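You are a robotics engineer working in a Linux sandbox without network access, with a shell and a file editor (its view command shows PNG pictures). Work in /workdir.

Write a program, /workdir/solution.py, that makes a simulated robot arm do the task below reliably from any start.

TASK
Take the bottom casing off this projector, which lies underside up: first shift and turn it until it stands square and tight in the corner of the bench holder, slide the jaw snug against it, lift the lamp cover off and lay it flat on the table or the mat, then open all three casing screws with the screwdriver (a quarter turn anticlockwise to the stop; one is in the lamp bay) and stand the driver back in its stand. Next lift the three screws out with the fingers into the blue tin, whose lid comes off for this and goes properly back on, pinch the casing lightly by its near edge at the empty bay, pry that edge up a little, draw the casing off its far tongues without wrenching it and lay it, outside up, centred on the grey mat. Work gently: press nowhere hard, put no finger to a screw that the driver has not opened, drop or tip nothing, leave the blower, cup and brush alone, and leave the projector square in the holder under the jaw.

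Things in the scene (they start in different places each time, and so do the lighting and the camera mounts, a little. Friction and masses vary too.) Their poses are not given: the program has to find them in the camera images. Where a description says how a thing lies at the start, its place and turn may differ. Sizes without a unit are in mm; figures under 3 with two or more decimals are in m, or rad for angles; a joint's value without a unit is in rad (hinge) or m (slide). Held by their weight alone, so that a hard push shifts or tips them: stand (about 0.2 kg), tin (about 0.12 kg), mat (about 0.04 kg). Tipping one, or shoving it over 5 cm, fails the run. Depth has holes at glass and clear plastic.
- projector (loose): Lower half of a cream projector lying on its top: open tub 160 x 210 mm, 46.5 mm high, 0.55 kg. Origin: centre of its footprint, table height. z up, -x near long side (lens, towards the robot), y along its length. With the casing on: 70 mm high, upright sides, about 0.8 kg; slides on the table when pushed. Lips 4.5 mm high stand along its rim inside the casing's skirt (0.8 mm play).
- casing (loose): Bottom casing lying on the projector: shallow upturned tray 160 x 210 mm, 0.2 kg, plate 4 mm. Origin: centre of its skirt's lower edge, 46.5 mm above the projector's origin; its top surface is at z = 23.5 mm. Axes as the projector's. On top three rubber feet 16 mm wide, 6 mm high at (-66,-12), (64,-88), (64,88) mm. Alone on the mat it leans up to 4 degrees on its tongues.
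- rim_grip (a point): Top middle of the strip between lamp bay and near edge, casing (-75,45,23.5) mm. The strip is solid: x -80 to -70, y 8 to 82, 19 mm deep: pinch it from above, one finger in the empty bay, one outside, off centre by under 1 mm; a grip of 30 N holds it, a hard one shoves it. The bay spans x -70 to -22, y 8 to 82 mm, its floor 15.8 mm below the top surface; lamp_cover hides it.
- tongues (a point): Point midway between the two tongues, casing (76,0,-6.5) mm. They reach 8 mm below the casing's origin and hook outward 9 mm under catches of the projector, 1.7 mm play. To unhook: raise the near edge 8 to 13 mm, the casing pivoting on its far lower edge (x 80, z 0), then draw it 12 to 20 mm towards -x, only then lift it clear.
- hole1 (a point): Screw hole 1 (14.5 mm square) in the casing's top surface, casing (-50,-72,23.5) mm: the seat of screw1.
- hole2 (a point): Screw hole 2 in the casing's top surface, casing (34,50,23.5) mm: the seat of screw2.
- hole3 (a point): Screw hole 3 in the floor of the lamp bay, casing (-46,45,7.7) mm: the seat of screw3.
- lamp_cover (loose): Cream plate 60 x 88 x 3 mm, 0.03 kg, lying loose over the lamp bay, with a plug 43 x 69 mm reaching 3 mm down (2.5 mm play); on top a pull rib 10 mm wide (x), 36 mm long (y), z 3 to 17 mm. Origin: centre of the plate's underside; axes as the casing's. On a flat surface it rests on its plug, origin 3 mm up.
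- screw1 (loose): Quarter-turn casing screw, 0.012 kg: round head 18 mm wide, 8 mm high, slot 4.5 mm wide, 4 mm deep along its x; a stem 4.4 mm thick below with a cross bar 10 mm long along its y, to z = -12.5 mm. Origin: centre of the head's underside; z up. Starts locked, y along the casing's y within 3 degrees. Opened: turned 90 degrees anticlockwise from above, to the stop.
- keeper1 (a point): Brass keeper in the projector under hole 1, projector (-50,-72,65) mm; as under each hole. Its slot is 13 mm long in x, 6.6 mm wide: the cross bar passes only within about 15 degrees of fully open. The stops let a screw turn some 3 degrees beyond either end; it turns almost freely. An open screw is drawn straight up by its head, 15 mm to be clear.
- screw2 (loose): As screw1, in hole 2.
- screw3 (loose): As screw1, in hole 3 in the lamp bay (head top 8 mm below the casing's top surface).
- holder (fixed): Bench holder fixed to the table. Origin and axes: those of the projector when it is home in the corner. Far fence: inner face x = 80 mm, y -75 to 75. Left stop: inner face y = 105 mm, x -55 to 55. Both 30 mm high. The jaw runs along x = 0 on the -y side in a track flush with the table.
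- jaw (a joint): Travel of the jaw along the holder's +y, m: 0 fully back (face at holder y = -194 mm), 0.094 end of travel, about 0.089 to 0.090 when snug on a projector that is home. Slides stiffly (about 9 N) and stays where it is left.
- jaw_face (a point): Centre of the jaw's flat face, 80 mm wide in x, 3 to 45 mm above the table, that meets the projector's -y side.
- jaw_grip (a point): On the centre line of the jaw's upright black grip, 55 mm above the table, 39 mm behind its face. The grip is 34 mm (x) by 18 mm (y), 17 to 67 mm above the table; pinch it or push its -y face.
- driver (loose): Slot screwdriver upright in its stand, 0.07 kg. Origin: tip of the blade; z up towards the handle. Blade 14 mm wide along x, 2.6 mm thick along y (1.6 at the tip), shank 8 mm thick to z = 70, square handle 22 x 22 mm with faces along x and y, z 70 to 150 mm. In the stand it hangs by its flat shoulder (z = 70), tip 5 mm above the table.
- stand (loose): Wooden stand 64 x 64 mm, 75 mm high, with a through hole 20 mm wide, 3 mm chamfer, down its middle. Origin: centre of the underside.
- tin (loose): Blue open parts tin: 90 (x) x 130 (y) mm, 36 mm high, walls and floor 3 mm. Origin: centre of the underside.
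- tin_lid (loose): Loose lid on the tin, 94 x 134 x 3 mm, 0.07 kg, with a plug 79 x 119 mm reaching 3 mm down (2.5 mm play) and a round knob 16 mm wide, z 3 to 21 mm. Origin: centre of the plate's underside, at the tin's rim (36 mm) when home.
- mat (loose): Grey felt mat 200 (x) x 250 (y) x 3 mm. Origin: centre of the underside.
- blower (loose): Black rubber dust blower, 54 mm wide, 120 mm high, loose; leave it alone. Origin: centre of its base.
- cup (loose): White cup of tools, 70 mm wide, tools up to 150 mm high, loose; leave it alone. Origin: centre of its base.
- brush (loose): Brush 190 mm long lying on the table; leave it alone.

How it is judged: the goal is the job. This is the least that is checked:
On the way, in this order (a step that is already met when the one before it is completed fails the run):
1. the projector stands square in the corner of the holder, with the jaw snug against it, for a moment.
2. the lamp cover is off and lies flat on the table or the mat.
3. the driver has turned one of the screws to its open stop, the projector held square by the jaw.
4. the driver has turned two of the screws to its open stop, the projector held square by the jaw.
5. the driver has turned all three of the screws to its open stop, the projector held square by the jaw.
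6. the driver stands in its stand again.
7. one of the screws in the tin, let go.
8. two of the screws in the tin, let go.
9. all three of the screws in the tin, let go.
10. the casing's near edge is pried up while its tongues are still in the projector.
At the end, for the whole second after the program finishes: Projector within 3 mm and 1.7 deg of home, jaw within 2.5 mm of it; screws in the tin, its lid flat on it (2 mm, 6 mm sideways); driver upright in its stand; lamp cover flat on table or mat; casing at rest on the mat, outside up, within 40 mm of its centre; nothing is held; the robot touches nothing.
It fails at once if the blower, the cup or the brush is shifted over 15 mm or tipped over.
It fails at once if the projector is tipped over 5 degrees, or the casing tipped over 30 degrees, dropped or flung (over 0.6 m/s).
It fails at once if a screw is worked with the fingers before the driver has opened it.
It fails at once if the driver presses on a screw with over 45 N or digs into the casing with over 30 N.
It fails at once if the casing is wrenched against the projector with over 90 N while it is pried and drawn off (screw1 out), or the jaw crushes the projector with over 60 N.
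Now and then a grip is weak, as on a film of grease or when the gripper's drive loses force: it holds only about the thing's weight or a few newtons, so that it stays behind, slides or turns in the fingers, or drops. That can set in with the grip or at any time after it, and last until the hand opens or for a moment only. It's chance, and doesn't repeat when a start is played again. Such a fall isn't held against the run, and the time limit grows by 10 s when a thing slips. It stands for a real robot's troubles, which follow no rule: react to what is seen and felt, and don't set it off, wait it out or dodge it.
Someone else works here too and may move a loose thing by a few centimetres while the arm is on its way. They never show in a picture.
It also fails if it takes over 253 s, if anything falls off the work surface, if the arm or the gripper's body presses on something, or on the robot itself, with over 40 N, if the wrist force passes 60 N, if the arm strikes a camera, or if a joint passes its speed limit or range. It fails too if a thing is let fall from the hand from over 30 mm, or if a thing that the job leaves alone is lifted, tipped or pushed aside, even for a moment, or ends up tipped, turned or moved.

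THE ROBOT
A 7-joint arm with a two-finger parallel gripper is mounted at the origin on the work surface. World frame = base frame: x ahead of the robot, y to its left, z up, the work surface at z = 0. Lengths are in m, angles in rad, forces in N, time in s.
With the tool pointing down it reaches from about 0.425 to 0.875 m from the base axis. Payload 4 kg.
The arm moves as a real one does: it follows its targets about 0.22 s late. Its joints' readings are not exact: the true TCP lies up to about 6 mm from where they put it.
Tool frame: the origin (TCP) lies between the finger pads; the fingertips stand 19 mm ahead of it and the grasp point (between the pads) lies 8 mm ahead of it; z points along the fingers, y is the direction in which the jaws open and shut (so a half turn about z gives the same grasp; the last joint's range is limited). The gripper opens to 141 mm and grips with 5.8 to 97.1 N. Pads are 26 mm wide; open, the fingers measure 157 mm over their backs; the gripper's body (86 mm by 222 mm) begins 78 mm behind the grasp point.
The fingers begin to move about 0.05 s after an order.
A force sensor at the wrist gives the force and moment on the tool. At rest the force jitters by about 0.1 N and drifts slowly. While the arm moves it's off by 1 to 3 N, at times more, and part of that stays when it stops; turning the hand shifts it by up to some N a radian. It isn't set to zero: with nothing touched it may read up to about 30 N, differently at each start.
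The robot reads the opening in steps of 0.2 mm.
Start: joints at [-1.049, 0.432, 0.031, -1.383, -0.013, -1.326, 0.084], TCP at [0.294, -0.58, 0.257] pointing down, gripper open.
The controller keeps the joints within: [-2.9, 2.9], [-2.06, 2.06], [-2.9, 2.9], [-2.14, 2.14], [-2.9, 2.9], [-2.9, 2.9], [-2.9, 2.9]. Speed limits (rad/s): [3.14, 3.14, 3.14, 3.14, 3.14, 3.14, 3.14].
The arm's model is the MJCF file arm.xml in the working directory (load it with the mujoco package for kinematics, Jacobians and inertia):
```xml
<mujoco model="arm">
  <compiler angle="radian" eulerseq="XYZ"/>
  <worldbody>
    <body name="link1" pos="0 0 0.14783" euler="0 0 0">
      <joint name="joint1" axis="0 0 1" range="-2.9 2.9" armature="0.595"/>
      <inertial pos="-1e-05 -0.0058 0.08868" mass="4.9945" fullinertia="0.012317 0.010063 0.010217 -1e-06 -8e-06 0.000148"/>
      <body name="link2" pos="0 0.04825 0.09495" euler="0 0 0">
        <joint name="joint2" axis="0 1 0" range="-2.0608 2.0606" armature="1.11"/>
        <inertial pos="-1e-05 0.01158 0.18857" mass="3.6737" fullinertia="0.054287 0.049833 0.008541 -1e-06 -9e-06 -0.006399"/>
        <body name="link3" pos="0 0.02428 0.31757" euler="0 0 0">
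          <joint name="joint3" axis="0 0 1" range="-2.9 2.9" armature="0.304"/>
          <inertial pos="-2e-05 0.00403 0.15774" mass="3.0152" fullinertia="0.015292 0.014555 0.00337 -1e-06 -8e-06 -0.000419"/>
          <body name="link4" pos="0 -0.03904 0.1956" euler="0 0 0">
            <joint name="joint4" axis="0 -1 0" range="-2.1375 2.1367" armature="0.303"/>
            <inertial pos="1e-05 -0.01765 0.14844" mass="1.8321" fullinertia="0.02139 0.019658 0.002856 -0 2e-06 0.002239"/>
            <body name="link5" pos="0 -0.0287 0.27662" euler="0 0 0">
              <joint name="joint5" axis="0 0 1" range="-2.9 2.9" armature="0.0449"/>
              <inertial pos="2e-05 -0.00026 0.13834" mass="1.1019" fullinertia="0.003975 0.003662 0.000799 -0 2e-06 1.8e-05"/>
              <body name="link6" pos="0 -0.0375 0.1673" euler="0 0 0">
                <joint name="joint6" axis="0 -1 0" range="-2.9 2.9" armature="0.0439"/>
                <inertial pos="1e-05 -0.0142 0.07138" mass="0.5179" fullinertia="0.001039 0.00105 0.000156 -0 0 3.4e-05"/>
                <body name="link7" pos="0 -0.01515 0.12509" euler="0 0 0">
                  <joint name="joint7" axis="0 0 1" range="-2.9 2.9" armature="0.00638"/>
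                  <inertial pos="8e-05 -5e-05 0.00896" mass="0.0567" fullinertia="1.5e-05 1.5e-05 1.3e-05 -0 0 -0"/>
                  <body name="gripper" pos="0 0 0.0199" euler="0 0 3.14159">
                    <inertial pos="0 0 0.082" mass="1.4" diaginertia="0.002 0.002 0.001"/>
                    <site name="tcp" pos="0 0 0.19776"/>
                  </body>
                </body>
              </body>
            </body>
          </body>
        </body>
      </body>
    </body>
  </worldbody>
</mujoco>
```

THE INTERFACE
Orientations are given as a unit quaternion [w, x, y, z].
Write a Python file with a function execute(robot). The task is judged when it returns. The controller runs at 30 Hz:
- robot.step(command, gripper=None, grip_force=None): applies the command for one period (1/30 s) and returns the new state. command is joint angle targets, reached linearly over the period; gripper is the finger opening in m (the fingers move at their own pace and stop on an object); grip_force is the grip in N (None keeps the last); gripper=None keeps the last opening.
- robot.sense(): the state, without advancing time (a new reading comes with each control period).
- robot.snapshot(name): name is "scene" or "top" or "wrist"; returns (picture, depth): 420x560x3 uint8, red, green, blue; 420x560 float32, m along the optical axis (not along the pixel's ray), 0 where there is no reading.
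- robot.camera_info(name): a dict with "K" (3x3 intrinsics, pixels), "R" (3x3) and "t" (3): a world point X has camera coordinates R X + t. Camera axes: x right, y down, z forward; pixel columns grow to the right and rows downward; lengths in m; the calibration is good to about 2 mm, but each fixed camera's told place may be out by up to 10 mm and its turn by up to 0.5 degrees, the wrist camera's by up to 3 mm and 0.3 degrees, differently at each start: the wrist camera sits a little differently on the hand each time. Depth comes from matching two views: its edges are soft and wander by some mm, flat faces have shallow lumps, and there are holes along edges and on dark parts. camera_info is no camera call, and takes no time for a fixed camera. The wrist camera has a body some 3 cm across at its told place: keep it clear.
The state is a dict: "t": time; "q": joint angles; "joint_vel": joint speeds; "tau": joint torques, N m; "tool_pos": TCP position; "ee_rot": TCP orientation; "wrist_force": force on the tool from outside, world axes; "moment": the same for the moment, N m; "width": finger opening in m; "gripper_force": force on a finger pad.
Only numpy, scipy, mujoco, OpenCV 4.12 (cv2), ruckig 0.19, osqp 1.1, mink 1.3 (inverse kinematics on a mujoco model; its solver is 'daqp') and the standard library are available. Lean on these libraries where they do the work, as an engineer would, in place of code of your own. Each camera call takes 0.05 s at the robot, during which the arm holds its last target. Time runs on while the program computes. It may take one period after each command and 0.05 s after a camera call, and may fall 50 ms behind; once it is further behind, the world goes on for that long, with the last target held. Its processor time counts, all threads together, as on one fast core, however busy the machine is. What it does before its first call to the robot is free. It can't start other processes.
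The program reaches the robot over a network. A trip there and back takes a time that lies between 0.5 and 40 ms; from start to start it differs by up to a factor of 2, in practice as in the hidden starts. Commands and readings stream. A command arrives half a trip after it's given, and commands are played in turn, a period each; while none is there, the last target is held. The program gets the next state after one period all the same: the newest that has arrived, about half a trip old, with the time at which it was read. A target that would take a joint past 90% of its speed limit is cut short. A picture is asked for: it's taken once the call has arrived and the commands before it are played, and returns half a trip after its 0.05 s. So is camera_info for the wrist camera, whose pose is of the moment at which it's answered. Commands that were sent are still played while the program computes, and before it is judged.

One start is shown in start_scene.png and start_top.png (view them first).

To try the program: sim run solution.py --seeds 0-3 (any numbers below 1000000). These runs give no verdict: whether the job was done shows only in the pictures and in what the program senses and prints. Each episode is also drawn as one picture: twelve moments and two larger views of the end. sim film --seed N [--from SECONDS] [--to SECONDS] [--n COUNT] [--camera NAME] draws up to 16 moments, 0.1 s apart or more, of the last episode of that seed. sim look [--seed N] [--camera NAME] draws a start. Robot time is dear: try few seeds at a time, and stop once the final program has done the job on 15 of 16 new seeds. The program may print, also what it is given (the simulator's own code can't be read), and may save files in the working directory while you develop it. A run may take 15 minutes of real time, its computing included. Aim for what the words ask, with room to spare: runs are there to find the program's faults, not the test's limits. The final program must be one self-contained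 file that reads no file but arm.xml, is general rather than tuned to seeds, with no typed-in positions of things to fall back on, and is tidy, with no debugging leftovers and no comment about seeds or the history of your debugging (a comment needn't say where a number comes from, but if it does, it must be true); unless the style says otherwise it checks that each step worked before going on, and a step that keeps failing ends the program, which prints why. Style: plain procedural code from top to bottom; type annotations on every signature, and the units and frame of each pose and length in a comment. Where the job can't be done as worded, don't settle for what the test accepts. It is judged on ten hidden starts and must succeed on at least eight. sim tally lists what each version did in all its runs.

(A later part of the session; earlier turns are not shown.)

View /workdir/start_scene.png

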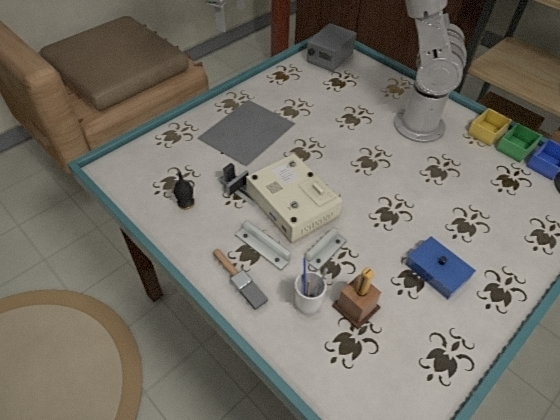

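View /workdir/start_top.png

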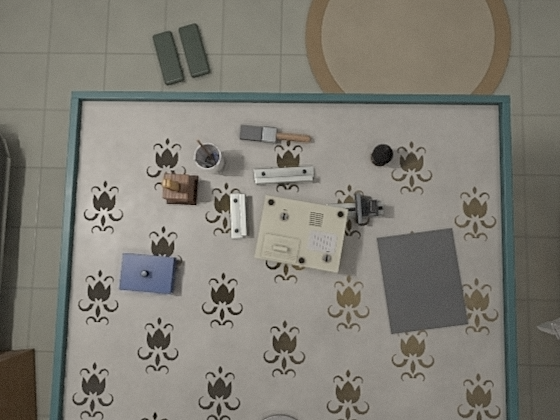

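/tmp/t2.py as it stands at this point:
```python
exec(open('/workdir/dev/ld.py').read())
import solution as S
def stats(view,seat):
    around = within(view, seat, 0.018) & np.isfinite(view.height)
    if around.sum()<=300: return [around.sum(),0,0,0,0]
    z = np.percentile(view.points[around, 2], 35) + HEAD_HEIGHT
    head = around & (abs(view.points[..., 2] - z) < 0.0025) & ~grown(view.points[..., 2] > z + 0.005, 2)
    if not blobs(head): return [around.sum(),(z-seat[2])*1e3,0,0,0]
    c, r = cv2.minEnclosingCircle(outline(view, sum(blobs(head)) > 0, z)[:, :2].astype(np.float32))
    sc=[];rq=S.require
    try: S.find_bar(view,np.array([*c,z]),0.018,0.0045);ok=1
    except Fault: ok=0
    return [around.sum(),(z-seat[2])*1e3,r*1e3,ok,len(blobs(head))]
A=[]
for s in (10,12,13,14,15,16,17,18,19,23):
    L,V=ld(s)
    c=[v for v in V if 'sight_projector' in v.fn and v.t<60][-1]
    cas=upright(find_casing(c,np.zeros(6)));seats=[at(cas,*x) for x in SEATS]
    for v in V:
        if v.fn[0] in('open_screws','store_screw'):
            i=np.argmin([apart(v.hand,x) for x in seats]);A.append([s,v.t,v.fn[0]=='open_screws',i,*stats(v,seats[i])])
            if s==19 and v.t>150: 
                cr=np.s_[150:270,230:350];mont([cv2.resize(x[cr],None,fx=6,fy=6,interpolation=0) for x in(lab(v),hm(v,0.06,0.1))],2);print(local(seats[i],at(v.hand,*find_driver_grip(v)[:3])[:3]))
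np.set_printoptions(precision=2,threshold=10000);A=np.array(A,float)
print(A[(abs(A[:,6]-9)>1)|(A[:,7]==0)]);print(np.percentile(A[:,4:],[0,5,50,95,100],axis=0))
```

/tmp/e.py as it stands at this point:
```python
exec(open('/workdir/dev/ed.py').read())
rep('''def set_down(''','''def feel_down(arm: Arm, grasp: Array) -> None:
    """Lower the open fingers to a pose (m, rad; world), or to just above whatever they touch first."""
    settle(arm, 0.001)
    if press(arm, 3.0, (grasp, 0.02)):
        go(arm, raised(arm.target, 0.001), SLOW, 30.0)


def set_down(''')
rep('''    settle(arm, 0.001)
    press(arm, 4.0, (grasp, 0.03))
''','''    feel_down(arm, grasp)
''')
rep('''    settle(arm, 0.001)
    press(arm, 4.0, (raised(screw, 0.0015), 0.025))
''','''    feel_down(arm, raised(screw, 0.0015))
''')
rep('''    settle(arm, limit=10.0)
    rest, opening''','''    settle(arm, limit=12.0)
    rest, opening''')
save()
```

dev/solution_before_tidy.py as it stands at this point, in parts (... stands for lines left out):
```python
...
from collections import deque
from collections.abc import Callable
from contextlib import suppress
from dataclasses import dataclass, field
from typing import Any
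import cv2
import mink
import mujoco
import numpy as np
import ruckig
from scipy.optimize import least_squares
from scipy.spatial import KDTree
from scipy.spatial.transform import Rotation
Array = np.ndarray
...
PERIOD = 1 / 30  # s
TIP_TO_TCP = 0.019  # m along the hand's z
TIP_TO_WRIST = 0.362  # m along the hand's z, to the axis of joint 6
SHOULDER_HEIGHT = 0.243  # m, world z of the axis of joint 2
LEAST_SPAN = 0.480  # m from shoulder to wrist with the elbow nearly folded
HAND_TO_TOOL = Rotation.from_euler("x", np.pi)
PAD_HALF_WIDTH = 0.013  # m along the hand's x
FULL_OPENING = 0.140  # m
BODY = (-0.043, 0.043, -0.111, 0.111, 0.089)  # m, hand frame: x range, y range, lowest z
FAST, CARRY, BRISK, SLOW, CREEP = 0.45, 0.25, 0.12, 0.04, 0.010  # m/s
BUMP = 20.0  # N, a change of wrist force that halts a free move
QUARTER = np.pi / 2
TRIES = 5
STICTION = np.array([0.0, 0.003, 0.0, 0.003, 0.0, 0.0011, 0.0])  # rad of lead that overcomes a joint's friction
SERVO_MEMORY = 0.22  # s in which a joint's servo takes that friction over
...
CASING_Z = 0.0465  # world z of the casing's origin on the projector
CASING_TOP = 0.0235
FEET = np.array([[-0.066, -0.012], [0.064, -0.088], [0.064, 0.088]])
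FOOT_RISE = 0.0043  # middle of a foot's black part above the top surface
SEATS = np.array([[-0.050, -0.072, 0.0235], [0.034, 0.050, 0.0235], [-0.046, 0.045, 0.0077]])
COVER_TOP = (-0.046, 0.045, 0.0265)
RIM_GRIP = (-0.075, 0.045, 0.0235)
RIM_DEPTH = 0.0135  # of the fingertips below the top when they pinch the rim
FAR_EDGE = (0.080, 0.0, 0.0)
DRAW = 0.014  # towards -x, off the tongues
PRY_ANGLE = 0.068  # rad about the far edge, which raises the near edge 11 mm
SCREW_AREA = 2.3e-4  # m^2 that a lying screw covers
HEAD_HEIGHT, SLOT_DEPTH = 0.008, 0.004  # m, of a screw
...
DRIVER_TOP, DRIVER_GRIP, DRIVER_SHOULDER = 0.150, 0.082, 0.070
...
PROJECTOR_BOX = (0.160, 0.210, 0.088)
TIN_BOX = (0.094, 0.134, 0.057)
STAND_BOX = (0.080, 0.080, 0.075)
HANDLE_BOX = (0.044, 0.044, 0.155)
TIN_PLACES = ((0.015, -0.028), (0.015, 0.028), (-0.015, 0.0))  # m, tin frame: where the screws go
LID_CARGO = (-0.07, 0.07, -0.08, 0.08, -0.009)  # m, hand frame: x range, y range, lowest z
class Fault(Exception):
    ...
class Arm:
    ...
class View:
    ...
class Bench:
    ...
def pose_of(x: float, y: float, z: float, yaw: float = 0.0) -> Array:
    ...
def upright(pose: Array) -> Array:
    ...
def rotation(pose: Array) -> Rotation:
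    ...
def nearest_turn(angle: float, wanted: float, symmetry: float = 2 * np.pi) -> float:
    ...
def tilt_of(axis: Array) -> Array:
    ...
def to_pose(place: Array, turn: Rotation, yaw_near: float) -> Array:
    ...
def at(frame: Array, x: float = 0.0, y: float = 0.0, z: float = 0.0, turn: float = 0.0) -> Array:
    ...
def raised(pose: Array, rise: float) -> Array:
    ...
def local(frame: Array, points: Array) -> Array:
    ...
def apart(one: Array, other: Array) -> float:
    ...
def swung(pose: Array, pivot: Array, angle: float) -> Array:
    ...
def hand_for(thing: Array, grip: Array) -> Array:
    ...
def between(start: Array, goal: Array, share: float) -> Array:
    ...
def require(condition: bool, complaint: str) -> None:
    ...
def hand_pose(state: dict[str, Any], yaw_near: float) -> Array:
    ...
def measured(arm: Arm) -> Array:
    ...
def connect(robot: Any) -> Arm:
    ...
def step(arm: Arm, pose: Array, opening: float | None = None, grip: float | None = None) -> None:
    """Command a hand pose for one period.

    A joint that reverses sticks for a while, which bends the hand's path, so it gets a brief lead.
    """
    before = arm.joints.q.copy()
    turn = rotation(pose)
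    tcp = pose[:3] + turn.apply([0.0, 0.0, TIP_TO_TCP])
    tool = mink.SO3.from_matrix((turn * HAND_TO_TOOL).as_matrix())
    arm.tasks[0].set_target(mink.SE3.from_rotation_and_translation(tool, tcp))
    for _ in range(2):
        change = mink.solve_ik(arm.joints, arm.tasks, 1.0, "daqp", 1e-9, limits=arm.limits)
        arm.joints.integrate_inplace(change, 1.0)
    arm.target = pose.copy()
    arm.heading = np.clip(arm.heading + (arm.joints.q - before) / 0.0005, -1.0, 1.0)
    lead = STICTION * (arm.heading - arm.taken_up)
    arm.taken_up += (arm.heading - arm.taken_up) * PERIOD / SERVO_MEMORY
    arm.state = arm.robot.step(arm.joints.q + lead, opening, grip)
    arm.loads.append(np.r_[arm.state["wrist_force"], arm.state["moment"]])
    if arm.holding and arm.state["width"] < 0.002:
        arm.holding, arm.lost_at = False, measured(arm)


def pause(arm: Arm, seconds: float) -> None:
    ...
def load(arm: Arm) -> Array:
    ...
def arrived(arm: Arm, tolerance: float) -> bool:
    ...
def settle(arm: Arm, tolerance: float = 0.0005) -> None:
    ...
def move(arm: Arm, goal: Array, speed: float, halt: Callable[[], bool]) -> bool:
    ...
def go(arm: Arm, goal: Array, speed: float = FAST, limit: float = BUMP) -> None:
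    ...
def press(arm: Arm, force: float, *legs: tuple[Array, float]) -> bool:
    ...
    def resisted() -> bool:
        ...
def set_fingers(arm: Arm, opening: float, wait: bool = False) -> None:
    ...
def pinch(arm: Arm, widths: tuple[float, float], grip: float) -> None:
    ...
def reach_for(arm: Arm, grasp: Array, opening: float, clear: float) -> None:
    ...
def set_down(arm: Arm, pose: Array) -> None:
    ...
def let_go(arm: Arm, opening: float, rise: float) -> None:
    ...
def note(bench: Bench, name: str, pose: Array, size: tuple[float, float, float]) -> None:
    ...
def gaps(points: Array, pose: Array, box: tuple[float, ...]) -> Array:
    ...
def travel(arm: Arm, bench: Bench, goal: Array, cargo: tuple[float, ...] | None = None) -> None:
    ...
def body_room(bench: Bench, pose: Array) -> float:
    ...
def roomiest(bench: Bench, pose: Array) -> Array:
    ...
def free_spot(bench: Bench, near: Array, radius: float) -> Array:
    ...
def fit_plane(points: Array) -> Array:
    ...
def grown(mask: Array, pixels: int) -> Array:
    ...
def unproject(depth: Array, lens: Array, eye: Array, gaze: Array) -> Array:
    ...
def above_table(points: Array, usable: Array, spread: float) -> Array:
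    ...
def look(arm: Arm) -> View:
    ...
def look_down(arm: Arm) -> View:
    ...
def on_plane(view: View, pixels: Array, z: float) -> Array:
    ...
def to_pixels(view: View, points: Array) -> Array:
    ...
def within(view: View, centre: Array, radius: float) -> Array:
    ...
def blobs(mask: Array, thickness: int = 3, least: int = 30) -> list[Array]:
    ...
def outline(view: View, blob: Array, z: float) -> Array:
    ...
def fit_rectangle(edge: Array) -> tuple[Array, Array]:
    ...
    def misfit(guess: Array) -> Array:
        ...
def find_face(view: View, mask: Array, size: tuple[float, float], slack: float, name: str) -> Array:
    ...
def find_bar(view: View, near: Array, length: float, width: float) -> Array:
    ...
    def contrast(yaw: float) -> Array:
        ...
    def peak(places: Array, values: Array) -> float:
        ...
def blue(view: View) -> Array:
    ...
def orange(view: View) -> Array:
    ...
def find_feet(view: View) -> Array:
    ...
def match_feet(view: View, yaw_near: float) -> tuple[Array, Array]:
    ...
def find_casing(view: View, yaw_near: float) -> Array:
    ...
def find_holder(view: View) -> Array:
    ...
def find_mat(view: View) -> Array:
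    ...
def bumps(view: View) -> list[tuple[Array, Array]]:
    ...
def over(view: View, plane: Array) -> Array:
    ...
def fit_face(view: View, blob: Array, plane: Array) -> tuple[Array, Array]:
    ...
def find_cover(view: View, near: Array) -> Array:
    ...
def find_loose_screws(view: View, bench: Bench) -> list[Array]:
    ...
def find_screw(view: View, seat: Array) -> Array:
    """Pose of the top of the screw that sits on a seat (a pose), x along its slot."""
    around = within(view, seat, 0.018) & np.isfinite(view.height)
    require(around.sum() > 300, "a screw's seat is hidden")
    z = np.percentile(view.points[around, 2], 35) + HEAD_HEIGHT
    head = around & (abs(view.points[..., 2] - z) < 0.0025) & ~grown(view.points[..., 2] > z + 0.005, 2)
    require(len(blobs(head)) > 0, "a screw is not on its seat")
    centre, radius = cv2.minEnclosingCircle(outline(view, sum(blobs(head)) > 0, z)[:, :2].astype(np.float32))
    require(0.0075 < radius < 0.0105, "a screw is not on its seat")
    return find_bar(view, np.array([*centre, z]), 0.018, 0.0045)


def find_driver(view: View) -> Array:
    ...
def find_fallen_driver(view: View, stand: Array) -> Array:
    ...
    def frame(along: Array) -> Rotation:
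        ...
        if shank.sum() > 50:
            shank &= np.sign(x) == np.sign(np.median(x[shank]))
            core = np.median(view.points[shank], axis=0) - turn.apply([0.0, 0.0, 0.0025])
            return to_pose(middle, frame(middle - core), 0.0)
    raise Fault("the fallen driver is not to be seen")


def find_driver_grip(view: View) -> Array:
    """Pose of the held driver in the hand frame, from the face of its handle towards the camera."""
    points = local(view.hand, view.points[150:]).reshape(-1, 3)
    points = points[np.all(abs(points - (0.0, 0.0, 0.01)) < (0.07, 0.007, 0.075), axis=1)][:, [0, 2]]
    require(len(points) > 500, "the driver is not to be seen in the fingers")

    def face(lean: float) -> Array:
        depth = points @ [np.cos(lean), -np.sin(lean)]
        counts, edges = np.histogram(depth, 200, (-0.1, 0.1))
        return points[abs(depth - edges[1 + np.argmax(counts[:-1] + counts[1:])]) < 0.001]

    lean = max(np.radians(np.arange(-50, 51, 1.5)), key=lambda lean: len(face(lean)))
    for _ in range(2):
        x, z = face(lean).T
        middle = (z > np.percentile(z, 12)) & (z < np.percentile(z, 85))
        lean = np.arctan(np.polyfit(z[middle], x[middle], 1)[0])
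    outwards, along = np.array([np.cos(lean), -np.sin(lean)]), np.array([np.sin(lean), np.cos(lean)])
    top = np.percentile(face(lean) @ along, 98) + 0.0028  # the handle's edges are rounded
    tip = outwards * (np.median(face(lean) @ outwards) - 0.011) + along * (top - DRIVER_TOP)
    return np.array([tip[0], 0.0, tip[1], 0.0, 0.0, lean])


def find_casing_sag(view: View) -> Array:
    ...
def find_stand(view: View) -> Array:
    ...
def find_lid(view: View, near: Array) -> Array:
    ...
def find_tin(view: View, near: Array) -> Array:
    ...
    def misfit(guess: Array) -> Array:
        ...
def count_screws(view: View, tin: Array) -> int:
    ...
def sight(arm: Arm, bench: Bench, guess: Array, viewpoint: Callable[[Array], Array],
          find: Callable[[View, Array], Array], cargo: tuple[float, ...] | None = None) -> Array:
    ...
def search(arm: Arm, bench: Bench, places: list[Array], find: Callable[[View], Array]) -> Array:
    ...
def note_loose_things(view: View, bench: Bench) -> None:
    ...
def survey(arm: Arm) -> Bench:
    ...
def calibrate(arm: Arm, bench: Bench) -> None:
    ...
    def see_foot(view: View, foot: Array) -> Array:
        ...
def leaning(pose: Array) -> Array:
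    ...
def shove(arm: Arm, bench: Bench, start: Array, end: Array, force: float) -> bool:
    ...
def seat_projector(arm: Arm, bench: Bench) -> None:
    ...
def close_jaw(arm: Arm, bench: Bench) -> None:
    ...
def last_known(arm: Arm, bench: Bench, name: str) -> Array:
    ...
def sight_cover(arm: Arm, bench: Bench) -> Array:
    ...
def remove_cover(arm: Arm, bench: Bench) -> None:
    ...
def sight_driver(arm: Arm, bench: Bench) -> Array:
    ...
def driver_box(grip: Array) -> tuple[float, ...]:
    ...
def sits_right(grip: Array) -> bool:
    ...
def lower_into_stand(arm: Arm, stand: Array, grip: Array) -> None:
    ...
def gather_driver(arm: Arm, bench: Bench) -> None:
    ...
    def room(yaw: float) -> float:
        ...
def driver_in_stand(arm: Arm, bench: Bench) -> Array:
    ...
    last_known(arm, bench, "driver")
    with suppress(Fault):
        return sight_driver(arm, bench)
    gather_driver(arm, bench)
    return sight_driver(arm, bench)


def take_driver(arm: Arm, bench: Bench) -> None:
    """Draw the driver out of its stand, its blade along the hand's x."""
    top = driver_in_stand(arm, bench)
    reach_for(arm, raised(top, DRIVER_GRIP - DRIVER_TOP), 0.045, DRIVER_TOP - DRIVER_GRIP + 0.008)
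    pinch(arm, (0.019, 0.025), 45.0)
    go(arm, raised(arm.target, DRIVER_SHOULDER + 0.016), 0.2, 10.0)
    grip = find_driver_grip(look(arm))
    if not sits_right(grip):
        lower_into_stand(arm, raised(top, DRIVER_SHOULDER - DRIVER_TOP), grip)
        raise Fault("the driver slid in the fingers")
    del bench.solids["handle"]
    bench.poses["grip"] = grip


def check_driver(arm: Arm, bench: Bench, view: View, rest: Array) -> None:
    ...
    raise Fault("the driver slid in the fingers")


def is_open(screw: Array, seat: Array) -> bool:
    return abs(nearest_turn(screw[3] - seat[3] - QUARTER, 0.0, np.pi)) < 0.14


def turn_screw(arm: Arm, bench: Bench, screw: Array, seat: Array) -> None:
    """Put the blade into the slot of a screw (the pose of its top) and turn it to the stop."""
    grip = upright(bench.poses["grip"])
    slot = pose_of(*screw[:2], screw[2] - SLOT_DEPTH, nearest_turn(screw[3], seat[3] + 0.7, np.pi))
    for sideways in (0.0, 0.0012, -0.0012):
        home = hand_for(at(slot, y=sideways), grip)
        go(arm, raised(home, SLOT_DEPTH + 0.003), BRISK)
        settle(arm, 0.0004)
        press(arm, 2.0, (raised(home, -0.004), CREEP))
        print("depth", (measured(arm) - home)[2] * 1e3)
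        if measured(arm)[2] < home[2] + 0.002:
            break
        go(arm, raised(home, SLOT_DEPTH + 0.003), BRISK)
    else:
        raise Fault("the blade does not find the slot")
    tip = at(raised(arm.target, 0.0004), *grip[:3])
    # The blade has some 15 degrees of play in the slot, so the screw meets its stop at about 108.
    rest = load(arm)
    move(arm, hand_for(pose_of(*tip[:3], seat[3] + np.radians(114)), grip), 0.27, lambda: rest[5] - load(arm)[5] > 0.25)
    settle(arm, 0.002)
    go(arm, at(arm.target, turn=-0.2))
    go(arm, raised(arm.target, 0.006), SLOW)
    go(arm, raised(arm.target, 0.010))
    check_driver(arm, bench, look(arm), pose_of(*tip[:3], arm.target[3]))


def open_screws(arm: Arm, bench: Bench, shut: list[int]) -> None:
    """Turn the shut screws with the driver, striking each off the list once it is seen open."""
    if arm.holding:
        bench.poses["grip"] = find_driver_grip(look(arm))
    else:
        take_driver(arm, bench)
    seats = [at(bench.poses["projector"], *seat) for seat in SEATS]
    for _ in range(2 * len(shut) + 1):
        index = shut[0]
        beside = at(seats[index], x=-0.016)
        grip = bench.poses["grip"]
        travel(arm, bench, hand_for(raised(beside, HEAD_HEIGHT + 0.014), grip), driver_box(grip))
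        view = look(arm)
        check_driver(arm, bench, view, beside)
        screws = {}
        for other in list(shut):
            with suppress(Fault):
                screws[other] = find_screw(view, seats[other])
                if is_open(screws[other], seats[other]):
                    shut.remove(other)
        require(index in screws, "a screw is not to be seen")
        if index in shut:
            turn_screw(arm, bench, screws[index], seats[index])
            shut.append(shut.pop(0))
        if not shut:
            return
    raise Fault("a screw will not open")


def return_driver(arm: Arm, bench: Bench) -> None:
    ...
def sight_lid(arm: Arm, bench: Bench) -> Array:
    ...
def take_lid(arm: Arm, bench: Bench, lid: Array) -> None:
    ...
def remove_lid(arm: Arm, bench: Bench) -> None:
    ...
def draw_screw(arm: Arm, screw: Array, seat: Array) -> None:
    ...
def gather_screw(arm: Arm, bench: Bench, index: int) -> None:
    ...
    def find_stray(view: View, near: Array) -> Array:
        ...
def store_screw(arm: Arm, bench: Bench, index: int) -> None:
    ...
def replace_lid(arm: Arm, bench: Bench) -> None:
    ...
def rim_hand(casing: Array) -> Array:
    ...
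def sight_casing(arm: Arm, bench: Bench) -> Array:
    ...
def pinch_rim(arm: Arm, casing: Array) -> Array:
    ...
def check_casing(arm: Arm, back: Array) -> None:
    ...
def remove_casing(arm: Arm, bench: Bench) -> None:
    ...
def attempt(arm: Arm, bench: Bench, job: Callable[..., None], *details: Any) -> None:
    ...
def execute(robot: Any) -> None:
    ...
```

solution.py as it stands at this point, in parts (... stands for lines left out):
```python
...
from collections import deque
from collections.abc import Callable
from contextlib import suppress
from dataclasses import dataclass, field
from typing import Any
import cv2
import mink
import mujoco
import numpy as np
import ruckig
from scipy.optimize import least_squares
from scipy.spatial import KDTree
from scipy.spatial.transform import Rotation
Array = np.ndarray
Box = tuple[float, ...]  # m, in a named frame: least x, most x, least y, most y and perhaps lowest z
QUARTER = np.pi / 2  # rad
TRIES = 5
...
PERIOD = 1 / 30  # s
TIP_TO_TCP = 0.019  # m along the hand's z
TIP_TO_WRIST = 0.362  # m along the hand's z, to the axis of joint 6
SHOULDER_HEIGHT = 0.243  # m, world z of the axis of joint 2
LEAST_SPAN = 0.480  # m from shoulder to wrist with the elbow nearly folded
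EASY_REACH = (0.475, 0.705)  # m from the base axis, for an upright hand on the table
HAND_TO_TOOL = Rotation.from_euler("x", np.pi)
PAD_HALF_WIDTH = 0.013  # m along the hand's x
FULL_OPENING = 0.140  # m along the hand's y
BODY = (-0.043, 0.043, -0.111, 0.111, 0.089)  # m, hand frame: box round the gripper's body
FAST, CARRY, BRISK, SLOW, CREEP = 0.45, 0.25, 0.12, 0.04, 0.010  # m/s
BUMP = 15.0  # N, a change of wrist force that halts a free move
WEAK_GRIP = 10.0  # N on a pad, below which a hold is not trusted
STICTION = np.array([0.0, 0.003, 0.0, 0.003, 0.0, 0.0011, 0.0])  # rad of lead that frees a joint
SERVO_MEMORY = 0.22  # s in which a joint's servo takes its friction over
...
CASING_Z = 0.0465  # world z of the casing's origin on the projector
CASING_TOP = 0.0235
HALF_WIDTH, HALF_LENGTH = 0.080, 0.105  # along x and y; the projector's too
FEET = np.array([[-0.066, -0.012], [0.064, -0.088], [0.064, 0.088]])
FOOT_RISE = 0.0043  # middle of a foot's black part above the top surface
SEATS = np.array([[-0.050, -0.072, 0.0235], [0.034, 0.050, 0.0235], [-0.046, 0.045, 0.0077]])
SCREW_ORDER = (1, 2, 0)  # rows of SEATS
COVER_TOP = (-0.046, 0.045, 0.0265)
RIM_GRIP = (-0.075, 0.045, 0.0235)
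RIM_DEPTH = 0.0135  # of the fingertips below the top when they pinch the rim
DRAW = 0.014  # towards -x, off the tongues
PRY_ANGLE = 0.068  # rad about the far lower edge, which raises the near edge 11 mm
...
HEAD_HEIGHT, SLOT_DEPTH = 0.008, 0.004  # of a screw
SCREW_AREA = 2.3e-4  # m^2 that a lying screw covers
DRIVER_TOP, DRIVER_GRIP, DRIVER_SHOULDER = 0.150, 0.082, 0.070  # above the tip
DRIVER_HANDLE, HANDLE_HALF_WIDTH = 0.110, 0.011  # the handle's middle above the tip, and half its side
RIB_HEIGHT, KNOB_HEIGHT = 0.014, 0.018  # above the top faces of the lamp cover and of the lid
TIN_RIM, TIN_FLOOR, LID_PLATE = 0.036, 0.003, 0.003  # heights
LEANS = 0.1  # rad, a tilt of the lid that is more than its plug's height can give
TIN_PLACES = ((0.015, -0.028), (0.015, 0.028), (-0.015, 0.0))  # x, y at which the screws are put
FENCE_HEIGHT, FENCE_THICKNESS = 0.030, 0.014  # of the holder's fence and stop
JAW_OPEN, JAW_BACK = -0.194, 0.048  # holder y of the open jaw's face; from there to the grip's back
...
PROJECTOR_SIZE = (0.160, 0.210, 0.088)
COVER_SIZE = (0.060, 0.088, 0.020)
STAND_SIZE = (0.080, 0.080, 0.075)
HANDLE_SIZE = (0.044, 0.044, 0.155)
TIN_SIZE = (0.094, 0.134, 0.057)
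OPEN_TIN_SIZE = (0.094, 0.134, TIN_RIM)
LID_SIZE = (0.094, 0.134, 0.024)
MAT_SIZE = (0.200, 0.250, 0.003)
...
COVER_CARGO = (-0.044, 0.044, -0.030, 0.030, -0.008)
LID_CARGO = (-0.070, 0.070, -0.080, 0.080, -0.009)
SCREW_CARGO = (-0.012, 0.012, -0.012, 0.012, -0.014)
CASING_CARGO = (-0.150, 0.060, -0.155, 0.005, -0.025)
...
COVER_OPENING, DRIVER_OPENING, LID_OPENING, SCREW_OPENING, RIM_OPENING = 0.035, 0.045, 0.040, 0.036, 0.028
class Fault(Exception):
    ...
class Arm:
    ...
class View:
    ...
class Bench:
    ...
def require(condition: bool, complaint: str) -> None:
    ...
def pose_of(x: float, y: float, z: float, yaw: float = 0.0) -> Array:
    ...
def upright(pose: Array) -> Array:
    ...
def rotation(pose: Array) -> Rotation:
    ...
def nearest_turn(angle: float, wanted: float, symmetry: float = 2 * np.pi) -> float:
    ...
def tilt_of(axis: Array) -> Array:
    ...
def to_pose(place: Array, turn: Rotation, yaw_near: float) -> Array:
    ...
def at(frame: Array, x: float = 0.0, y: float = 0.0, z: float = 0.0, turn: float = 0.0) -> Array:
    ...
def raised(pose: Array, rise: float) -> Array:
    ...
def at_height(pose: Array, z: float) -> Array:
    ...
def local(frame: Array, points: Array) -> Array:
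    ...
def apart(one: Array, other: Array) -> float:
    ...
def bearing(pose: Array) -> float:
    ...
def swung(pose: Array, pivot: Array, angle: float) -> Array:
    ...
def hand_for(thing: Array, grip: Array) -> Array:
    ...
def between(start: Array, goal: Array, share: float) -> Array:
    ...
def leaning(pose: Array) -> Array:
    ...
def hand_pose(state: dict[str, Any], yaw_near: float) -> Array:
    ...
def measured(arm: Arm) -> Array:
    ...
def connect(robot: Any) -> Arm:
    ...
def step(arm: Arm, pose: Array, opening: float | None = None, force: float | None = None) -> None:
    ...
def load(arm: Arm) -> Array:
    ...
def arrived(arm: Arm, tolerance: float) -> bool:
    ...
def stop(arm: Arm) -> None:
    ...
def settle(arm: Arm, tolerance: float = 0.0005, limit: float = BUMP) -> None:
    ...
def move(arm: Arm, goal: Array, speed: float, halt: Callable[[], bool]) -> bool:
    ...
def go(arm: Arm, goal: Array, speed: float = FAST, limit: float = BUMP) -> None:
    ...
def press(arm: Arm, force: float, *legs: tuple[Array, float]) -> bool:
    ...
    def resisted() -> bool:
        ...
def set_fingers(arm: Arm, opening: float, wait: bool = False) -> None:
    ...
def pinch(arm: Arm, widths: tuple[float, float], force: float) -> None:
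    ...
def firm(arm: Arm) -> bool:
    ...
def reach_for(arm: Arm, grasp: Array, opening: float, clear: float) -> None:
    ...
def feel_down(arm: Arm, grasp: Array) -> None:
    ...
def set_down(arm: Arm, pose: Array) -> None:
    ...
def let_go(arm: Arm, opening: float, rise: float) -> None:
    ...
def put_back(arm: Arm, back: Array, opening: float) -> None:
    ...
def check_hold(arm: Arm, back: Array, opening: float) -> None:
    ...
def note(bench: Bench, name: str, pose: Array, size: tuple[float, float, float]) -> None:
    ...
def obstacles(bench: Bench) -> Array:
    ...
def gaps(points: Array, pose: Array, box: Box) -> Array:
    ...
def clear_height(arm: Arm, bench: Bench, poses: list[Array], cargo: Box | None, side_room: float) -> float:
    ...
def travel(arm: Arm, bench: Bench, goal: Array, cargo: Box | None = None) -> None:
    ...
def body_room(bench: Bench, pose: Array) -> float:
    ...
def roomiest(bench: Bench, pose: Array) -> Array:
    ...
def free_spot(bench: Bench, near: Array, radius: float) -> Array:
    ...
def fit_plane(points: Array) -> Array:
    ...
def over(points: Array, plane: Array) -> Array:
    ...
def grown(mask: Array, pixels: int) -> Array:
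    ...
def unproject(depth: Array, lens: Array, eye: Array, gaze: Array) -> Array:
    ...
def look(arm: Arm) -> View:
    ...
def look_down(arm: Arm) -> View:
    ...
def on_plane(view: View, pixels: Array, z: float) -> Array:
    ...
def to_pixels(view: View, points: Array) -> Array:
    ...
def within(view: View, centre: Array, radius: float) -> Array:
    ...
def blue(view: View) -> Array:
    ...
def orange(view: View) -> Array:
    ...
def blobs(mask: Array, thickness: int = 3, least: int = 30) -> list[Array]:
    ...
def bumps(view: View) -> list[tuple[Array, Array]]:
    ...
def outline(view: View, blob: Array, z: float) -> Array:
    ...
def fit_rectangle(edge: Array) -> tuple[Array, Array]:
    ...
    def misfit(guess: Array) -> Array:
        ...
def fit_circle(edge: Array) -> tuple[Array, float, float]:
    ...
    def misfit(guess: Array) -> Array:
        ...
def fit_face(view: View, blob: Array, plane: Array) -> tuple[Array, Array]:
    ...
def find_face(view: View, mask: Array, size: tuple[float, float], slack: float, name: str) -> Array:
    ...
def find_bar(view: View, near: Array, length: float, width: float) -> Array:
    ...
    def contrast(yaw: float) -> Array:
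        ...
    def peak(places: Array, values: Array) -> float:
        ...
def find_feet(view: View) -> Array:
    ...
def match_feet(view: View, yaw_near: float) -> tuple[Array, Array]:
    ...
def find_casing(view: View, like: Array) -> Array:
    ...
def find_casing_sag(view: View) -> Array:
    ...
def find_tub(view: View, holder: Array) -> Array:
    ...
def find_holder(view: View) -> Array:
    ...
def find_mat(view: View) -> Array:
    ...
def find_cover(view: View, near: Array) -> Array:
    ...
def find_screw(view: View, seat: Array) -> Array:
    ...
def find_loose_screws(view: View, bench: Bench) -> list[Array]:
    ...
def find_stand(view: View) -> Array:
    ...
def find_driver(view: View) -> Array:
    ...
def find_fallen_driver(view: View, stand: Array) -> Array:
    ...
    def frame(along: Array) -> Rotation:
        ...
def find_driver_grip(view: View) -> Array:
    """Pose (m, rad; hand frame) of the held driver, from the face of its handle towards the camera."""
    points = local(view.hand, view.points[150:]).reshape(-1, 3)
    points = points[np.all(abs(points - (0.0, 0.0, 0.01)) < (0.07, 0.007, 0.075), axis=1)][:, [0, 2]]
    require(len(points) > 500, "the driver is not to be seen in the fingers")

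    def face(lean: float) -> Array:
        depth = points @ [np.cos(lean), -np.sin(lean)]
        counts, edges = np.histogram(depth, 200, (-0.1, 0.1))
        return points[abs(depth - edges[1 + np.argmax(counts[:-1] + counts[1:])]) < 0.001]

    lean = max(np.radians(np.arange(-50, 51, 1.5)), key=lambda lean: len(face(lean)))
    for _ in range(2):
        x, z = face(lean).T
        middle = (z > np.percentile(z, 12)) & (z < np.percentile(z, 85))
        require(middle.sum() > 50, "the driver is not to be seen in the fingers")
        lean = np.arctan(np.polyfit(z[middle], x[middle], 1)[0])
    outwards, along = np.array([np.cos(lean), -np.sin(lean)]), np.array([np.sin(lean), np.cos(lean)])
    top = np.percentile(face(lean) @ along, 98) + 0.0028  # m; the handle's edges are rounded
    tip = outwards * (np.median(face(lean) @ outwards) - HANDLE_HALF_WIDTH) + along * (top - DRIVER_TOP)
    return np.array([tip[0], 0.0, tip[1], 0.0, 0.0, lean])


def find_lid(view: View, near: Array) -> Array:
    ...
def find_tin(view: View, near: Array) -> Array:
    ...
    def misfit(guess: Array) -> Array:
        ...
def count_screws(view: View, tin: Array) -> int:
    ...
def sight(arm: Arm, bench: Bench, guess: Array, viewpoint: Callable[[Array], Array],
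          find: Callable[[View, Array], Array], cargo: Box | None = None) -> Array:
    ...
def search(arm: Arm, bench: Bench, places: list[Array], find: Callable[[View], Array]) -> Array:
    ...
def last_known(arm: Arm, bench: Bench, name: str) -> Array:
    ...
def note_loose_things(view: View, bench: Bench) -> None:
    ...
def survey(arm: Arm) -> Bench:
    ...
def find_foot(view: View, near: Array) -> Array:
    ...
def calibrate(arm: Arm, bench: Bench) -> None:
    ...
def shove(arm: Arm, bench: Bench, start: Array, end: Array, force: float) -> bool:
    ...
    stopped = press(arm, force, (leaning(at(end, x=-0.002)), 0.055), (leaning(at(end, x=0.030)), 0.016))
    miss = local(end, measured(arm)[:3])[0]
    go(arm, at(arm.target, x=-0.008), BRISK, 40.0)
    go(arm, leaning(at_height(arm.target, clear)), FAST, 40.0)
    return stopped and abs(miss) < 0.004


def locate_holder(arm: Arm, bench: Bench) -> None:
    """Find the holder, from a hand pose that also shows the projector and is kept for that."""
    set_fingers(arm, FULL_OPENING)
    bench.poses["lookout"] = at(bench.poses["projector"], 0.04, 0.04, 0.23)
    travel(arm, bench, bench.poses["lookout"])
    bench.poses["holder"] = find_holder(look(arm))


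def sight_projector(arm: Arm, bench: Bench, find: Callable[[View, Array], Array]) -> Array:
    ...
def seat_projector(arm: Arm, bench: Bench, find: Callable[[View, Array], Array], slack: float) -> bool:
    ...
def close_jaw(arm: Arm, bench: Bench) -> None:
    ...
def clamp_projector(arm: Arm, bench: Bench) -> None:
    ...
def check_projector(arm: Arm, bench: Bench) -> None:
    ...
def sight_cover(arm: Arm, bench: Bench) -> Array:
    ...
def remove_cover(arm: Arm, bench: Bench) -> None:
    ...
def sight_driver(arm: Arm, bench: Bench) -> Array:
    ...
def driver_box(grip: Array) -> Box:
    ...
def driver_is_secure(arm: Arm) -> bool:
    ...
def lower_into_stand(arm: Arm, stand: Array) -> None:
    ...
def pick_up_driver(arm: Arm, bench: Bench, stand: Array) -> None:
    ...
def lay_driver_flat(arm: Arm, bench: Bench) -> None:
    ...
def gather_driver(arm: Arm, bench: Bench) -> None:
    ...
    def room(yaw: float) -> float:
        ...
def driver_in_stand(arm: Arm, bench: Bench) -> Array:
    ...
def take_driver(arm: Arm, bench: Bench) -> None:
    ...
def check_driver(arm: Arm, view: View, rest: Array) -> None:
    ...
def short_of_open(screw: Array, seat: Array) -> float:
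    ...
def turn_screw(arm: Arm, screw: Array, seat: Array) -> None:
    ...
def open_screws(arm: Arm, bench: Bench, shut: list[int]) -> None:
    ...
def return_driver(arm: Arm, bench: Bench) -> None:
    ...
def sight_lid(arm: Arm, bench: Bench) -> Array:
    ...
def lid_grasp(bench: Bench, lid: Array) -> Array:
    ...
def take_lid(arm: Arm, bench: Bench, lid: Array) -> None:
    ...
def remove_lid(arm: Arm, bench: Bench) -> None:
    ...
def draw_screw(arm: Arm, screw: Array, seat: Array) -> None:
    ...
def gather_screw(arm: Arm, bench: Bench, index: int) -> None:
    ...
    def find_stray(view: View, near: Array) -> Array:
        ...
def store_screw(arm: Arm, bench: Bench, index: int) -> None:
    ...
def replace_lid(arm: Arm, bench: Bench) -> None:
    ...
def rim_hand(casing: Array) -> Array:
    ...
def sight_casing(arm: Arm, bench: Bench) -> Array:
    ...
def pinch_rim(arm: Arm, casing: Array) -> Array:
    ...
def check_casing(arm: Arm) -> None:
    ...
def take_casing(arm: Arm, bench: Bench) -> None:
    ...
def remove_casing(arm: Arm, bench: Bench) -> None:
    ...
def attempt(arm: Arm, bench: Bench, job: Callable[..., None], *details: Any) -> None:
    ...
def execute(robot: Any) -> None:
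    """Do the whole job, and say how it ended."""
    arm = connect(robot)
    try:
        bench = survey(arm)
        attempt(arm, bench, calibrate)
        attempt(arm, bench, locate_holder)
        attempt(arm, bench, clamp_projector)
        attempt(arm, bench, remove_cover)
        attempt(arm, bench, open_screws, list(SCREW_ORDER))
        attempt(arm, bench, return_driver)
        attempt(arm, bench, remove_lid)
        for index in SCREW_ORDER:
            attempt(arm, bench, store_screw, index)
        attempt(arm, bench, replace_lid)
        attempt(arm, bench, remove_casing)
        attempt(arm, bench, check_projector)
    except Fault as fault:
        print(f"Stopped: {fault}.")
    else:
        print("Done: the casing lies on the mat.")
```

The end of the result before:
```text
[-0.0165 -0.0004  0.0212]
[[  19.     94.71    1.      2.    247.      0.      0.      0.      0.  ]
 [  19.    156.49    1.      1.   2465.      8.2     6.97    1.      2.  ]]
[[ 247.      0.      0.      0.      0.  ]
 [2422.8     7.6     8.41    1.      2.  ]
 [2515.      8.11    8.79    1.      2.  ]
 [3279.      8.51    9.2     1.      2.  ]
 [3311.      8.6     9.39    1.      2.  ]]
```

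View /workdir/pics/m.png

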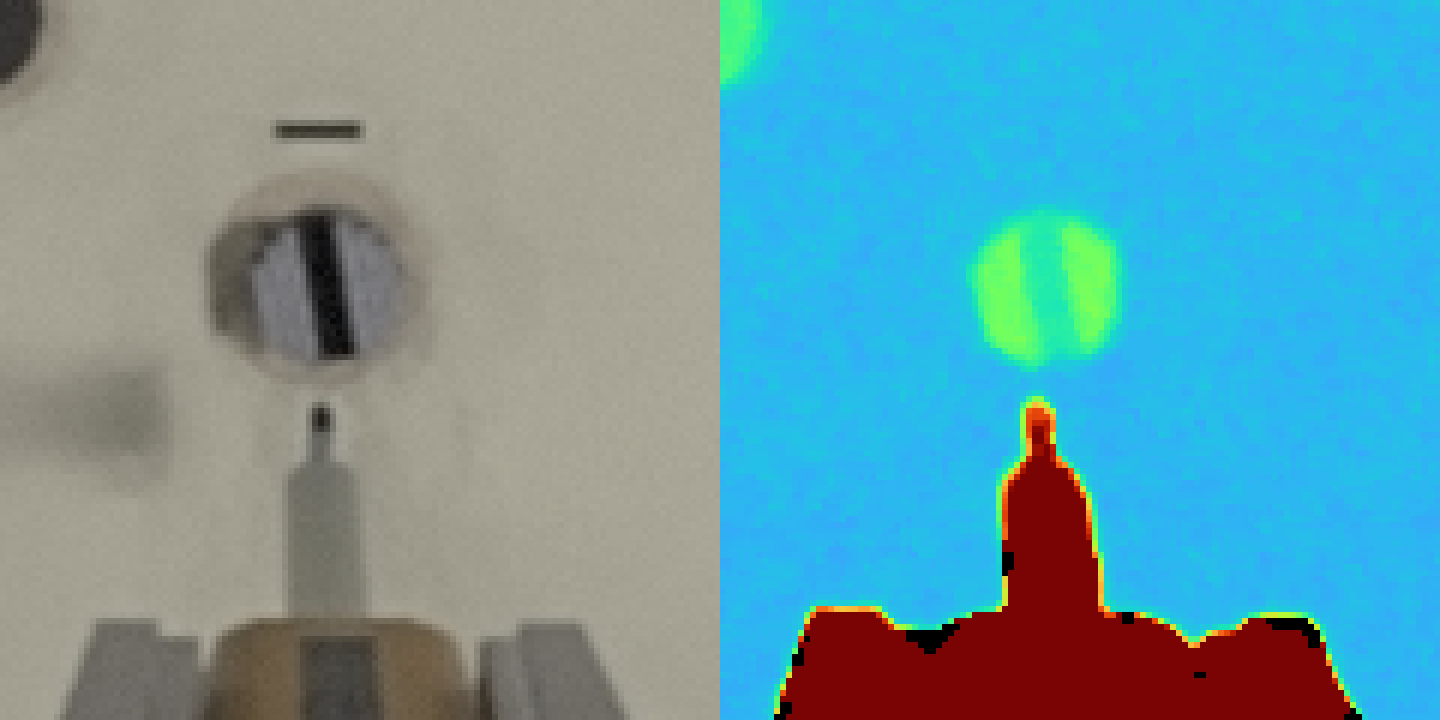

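```bash
cd /workdir && cat > /tmp/t2.py <<'E'
exec(open('/workdir/dev/ld.py').read())
L,V=ld(19)
h=find_holder([v for v in V if v.fn[0]=='locate_holder'][0])
for v in V:
    try: c=find_casing(v,h);print('%.1f'%v.t,v.fn[:2],local(h,c[:3])*1e3,np.degrees(c[3]-h[3]))
    except Fault: pass
trace(L,114,136)
E
python /tmp/t2.py
```

View /workdir/pics/p.png

```text
2.7 ['calibrate', 'attempt'] [-42.1926 -29.1597  45.1402] -5.961549382337882
4.0 ['calibrate', 'attempt'] [-41.4218 -29.2222  45.1662] -6.072008452491092
13.3 ['calibrate', 'attempt'] [-44.6964 -28.7074  46.3057] -6.0367120644997465
14.7 ['locate_holder', 'attempt'] [-44.2405 -28.6501  46.1326] -6.0495751502030854
14.8 ['sight_projector', 'seat_projector'] [-44.2532 -28.67    46.1501] -6.001877786081364
27.7 ['sight_projector', 'seat_projector'] [ 0.2365  1.2406 46.2121] -0.1467824598712561
37.1 ['sight_projector', 'seat_projector'] [ 0.3285  1.2937 46.2473] -0.1316587972025264
63.2 ['search', 'pick_up_driver'] [ 0.631   1.8089 46.1536] -0.10102317721061634
100.3 ['open_screws', 'attempt'] [ 0.5945  2.3311 45.6867] -0.26466160751792744
115.7 ['sight', 'pick_up_driver'] [ 0.0807  1.855  46.2955] -0.08308835914305392
129.1 ['search', 'pick_up_driver'] [ 0.1275  1.8095 46.3049] -0.11680989136252816
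129.9 ['sight', 'pick_up_driver'] [ 0.1553  1.8638 46.1275] -0.059241861091017214
156.5 ['open_screws', 'attempt'] [-0.0573  1.4058 46.2277] -0.13395398498458144
```

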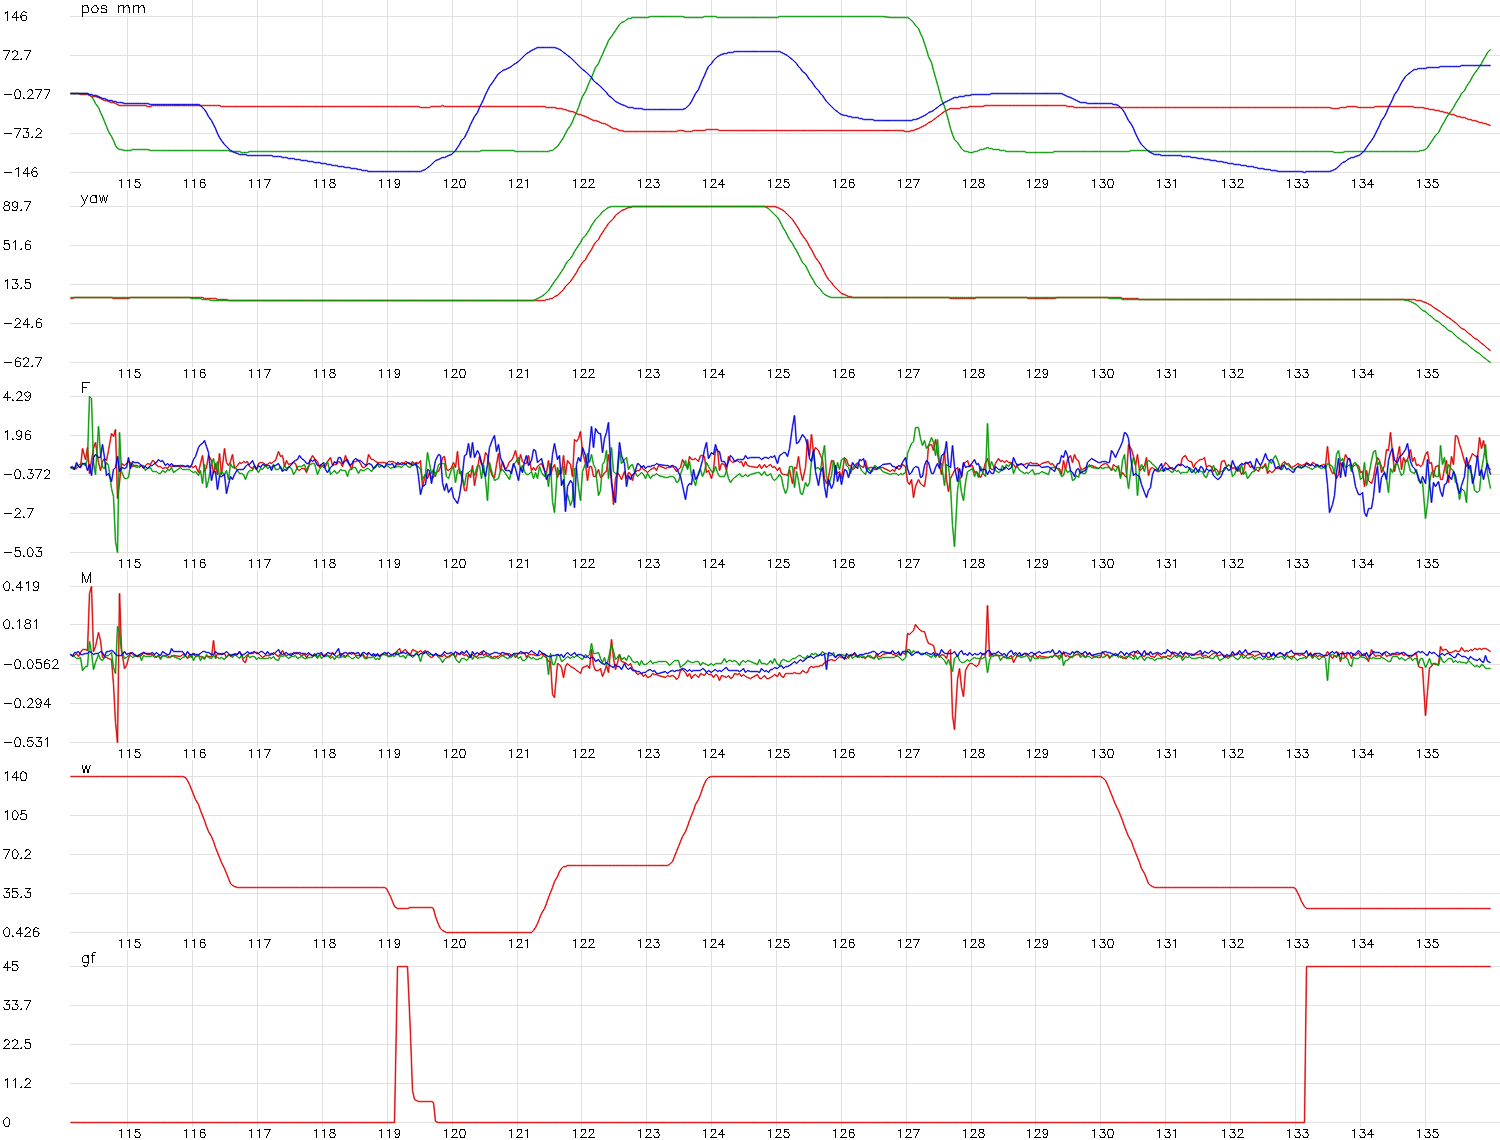

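```bash
cd /workdir && cat > /tmp/e.py <<'E'
exec(open('/workdir/dev/ed.py').read())
rep('''    centre, radius = cv2.minEnclosingCircle(outline(view, sum(blobs(head)) > 0, z)[:, :2].astype(np.float32))
    require(abs(2 * radius - head_width) < 0.003, "a screw is not on its seat")
    return find_bar(view, np.array([*centre, z]), head_width, slot_width)''','''    edge = 1000 * outline(view, sum(blobs(head)) > 0, z)[:, :2]  # mm, since OpenCV's tolerances are absolute
    centre, radius = cv2.minEnclosingCircle(edge.astype(np.float32))
    require(abs(2 * radius / 1000 - head_width) < 0.004, "a screw is not on its seat")
    return find_bar(view, np.array([centre[0] / 1000, centre[1] / 1000, z]), head_width, slot_width)''')
rep('''def find_driver_grip(view: View) -> Array:
    """Pose (m, rad; hand frame) of the held driver, from the face of its handle towards the camera."""''',
'''def find_driver_grip(view: View, about: float = 0.0) -> Array:
    """Pose (m, rad; hand frame) of the held driver, which leans about this far (rad) from the hand's z to its x.

    It is taken from the face of the handle that is towards the camera.
    """''')
rep('''    lean = max(np.radians(np.arange(-50, 51, 1.5)), key''','''    lean = max(about + np.radians(np.arange(-50, 51, 1.5)), key''')
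cut('''    for _ in range(2):
        x, z = face(lean).T''','''    outwards, along = np.array(''','''    for _ in range(2):
        off, up = (face(lean) @ [[np.cos(lean), np.sin(lean)], [-np.sin(lean), np.cos(lean)]]).T
        middle = (up > np.percentile(up, 12)) & (up < np.percentile(up, 85))
        require(middle.sum() > 50, "the driver is not to be seen in the fingers")
        lean += np.arctan(np.polyfit(up[middle], off[middle], 1)[0])
''')
rep('''    top = np.percentile(face(lean) @ along, 98) + 0.0028  # m; the handle's edges are rounded
    tip = outwards * (np.median(face(lean) @ outwards) - HANDLE_HALF_WIDTH) + along * (top - DRIVER_TOP)
''','''    top = np.percentile(face(lean) @ along, 98) + 0.0028  # m; the handle's edges are rounded
    side = np.sign(local(view.hand, view.eye)[[0, 2]] @ outwards)
    tip = outwards * (np.median(face(lean) @ outwards) - side * HANDLE_HALF_WIDTH) + along * (top - DRIVER_TOP)
''')
save()
E
python /tmp/e.py; cat > /tmp/t2.py <<'E'
exec(open('/workdir/dev/ld.py').read())
import importlib.util as U
sp=U.spec_from_file_location('old','dev/solution_before_tidy.py');O=U.module_from_spec(sp);sys.modules['old']=O;sp.loader.exec_module(O)
A=[];G=[];RR=[]
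mc=cv2.minEnclosingCircle
def f(e):
    r=mc(e)
    if r[1]>1: RR.append(r[1])
    return r
cv2.minEnclosingCircle=f
for s in (10,12,13,14,15,16,17,18,19,23):
    L,V=ld(s)
    c=[v for v in V if 'sight_projector' in v.fn and v.t<60][-1]
    cas=upright(find_casing(c,np.zeros(6)));seats=[at(cas,*x) for x in SEATS]
    for v in V:
        if s==19 and 94<v.t<101: print(find_driver_grip(v,QUARTER),local(v.hand,v.eye));continue
        if v.fn[0] in('open_screws','store_screw'):
            i=np.argmin([apart(v.hand,x) for x in seats]);n=find_screw(v,seats[i])
            try: A.append([*local(n,O.find_screw(v,seats[i])[:3])[:2]*1e3,*local(seats[i],n[:3])[:2]*1e3])
            except O.Fault: print('old failed',s,v.t)
        if v.fn[0] in('open_screws','turn_screw','take_driver'): G.append((find_driver_grip(v)-O.find_driver_grip(v))*1e3)
print(np.percentile(A,[0,5,50,95,100],axis=0),np.percentile(RR,[0,50,100]),abs(np.array(G)).max(0))
E
python /tmp/t2.py
```

```text
[-0.111   0.     -0.0174  0.      0.      1.3799] [0.0851 0.0047 0.1965]
[-0.1112  0.     -0.0172  0.      0.      1.3842] [0.0851 0.0047 0.1965]
old failed 19 156.4917
[[-0.143  -0.0127 -3.477  -1.09  ]
 [-0.1054 -0.006  -2.2815 -0.8696]
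 [-0.      0.     -0.7008 -0.0574]
 [ 0.0589  0.0049  0.3649  1.2373]
 [ 0.4326  0.0156  0.8044  1.2839]] [8.0683 8.6937 9.2922] [0.0069 0.     0.0101 0.     0.     0.0645]
```

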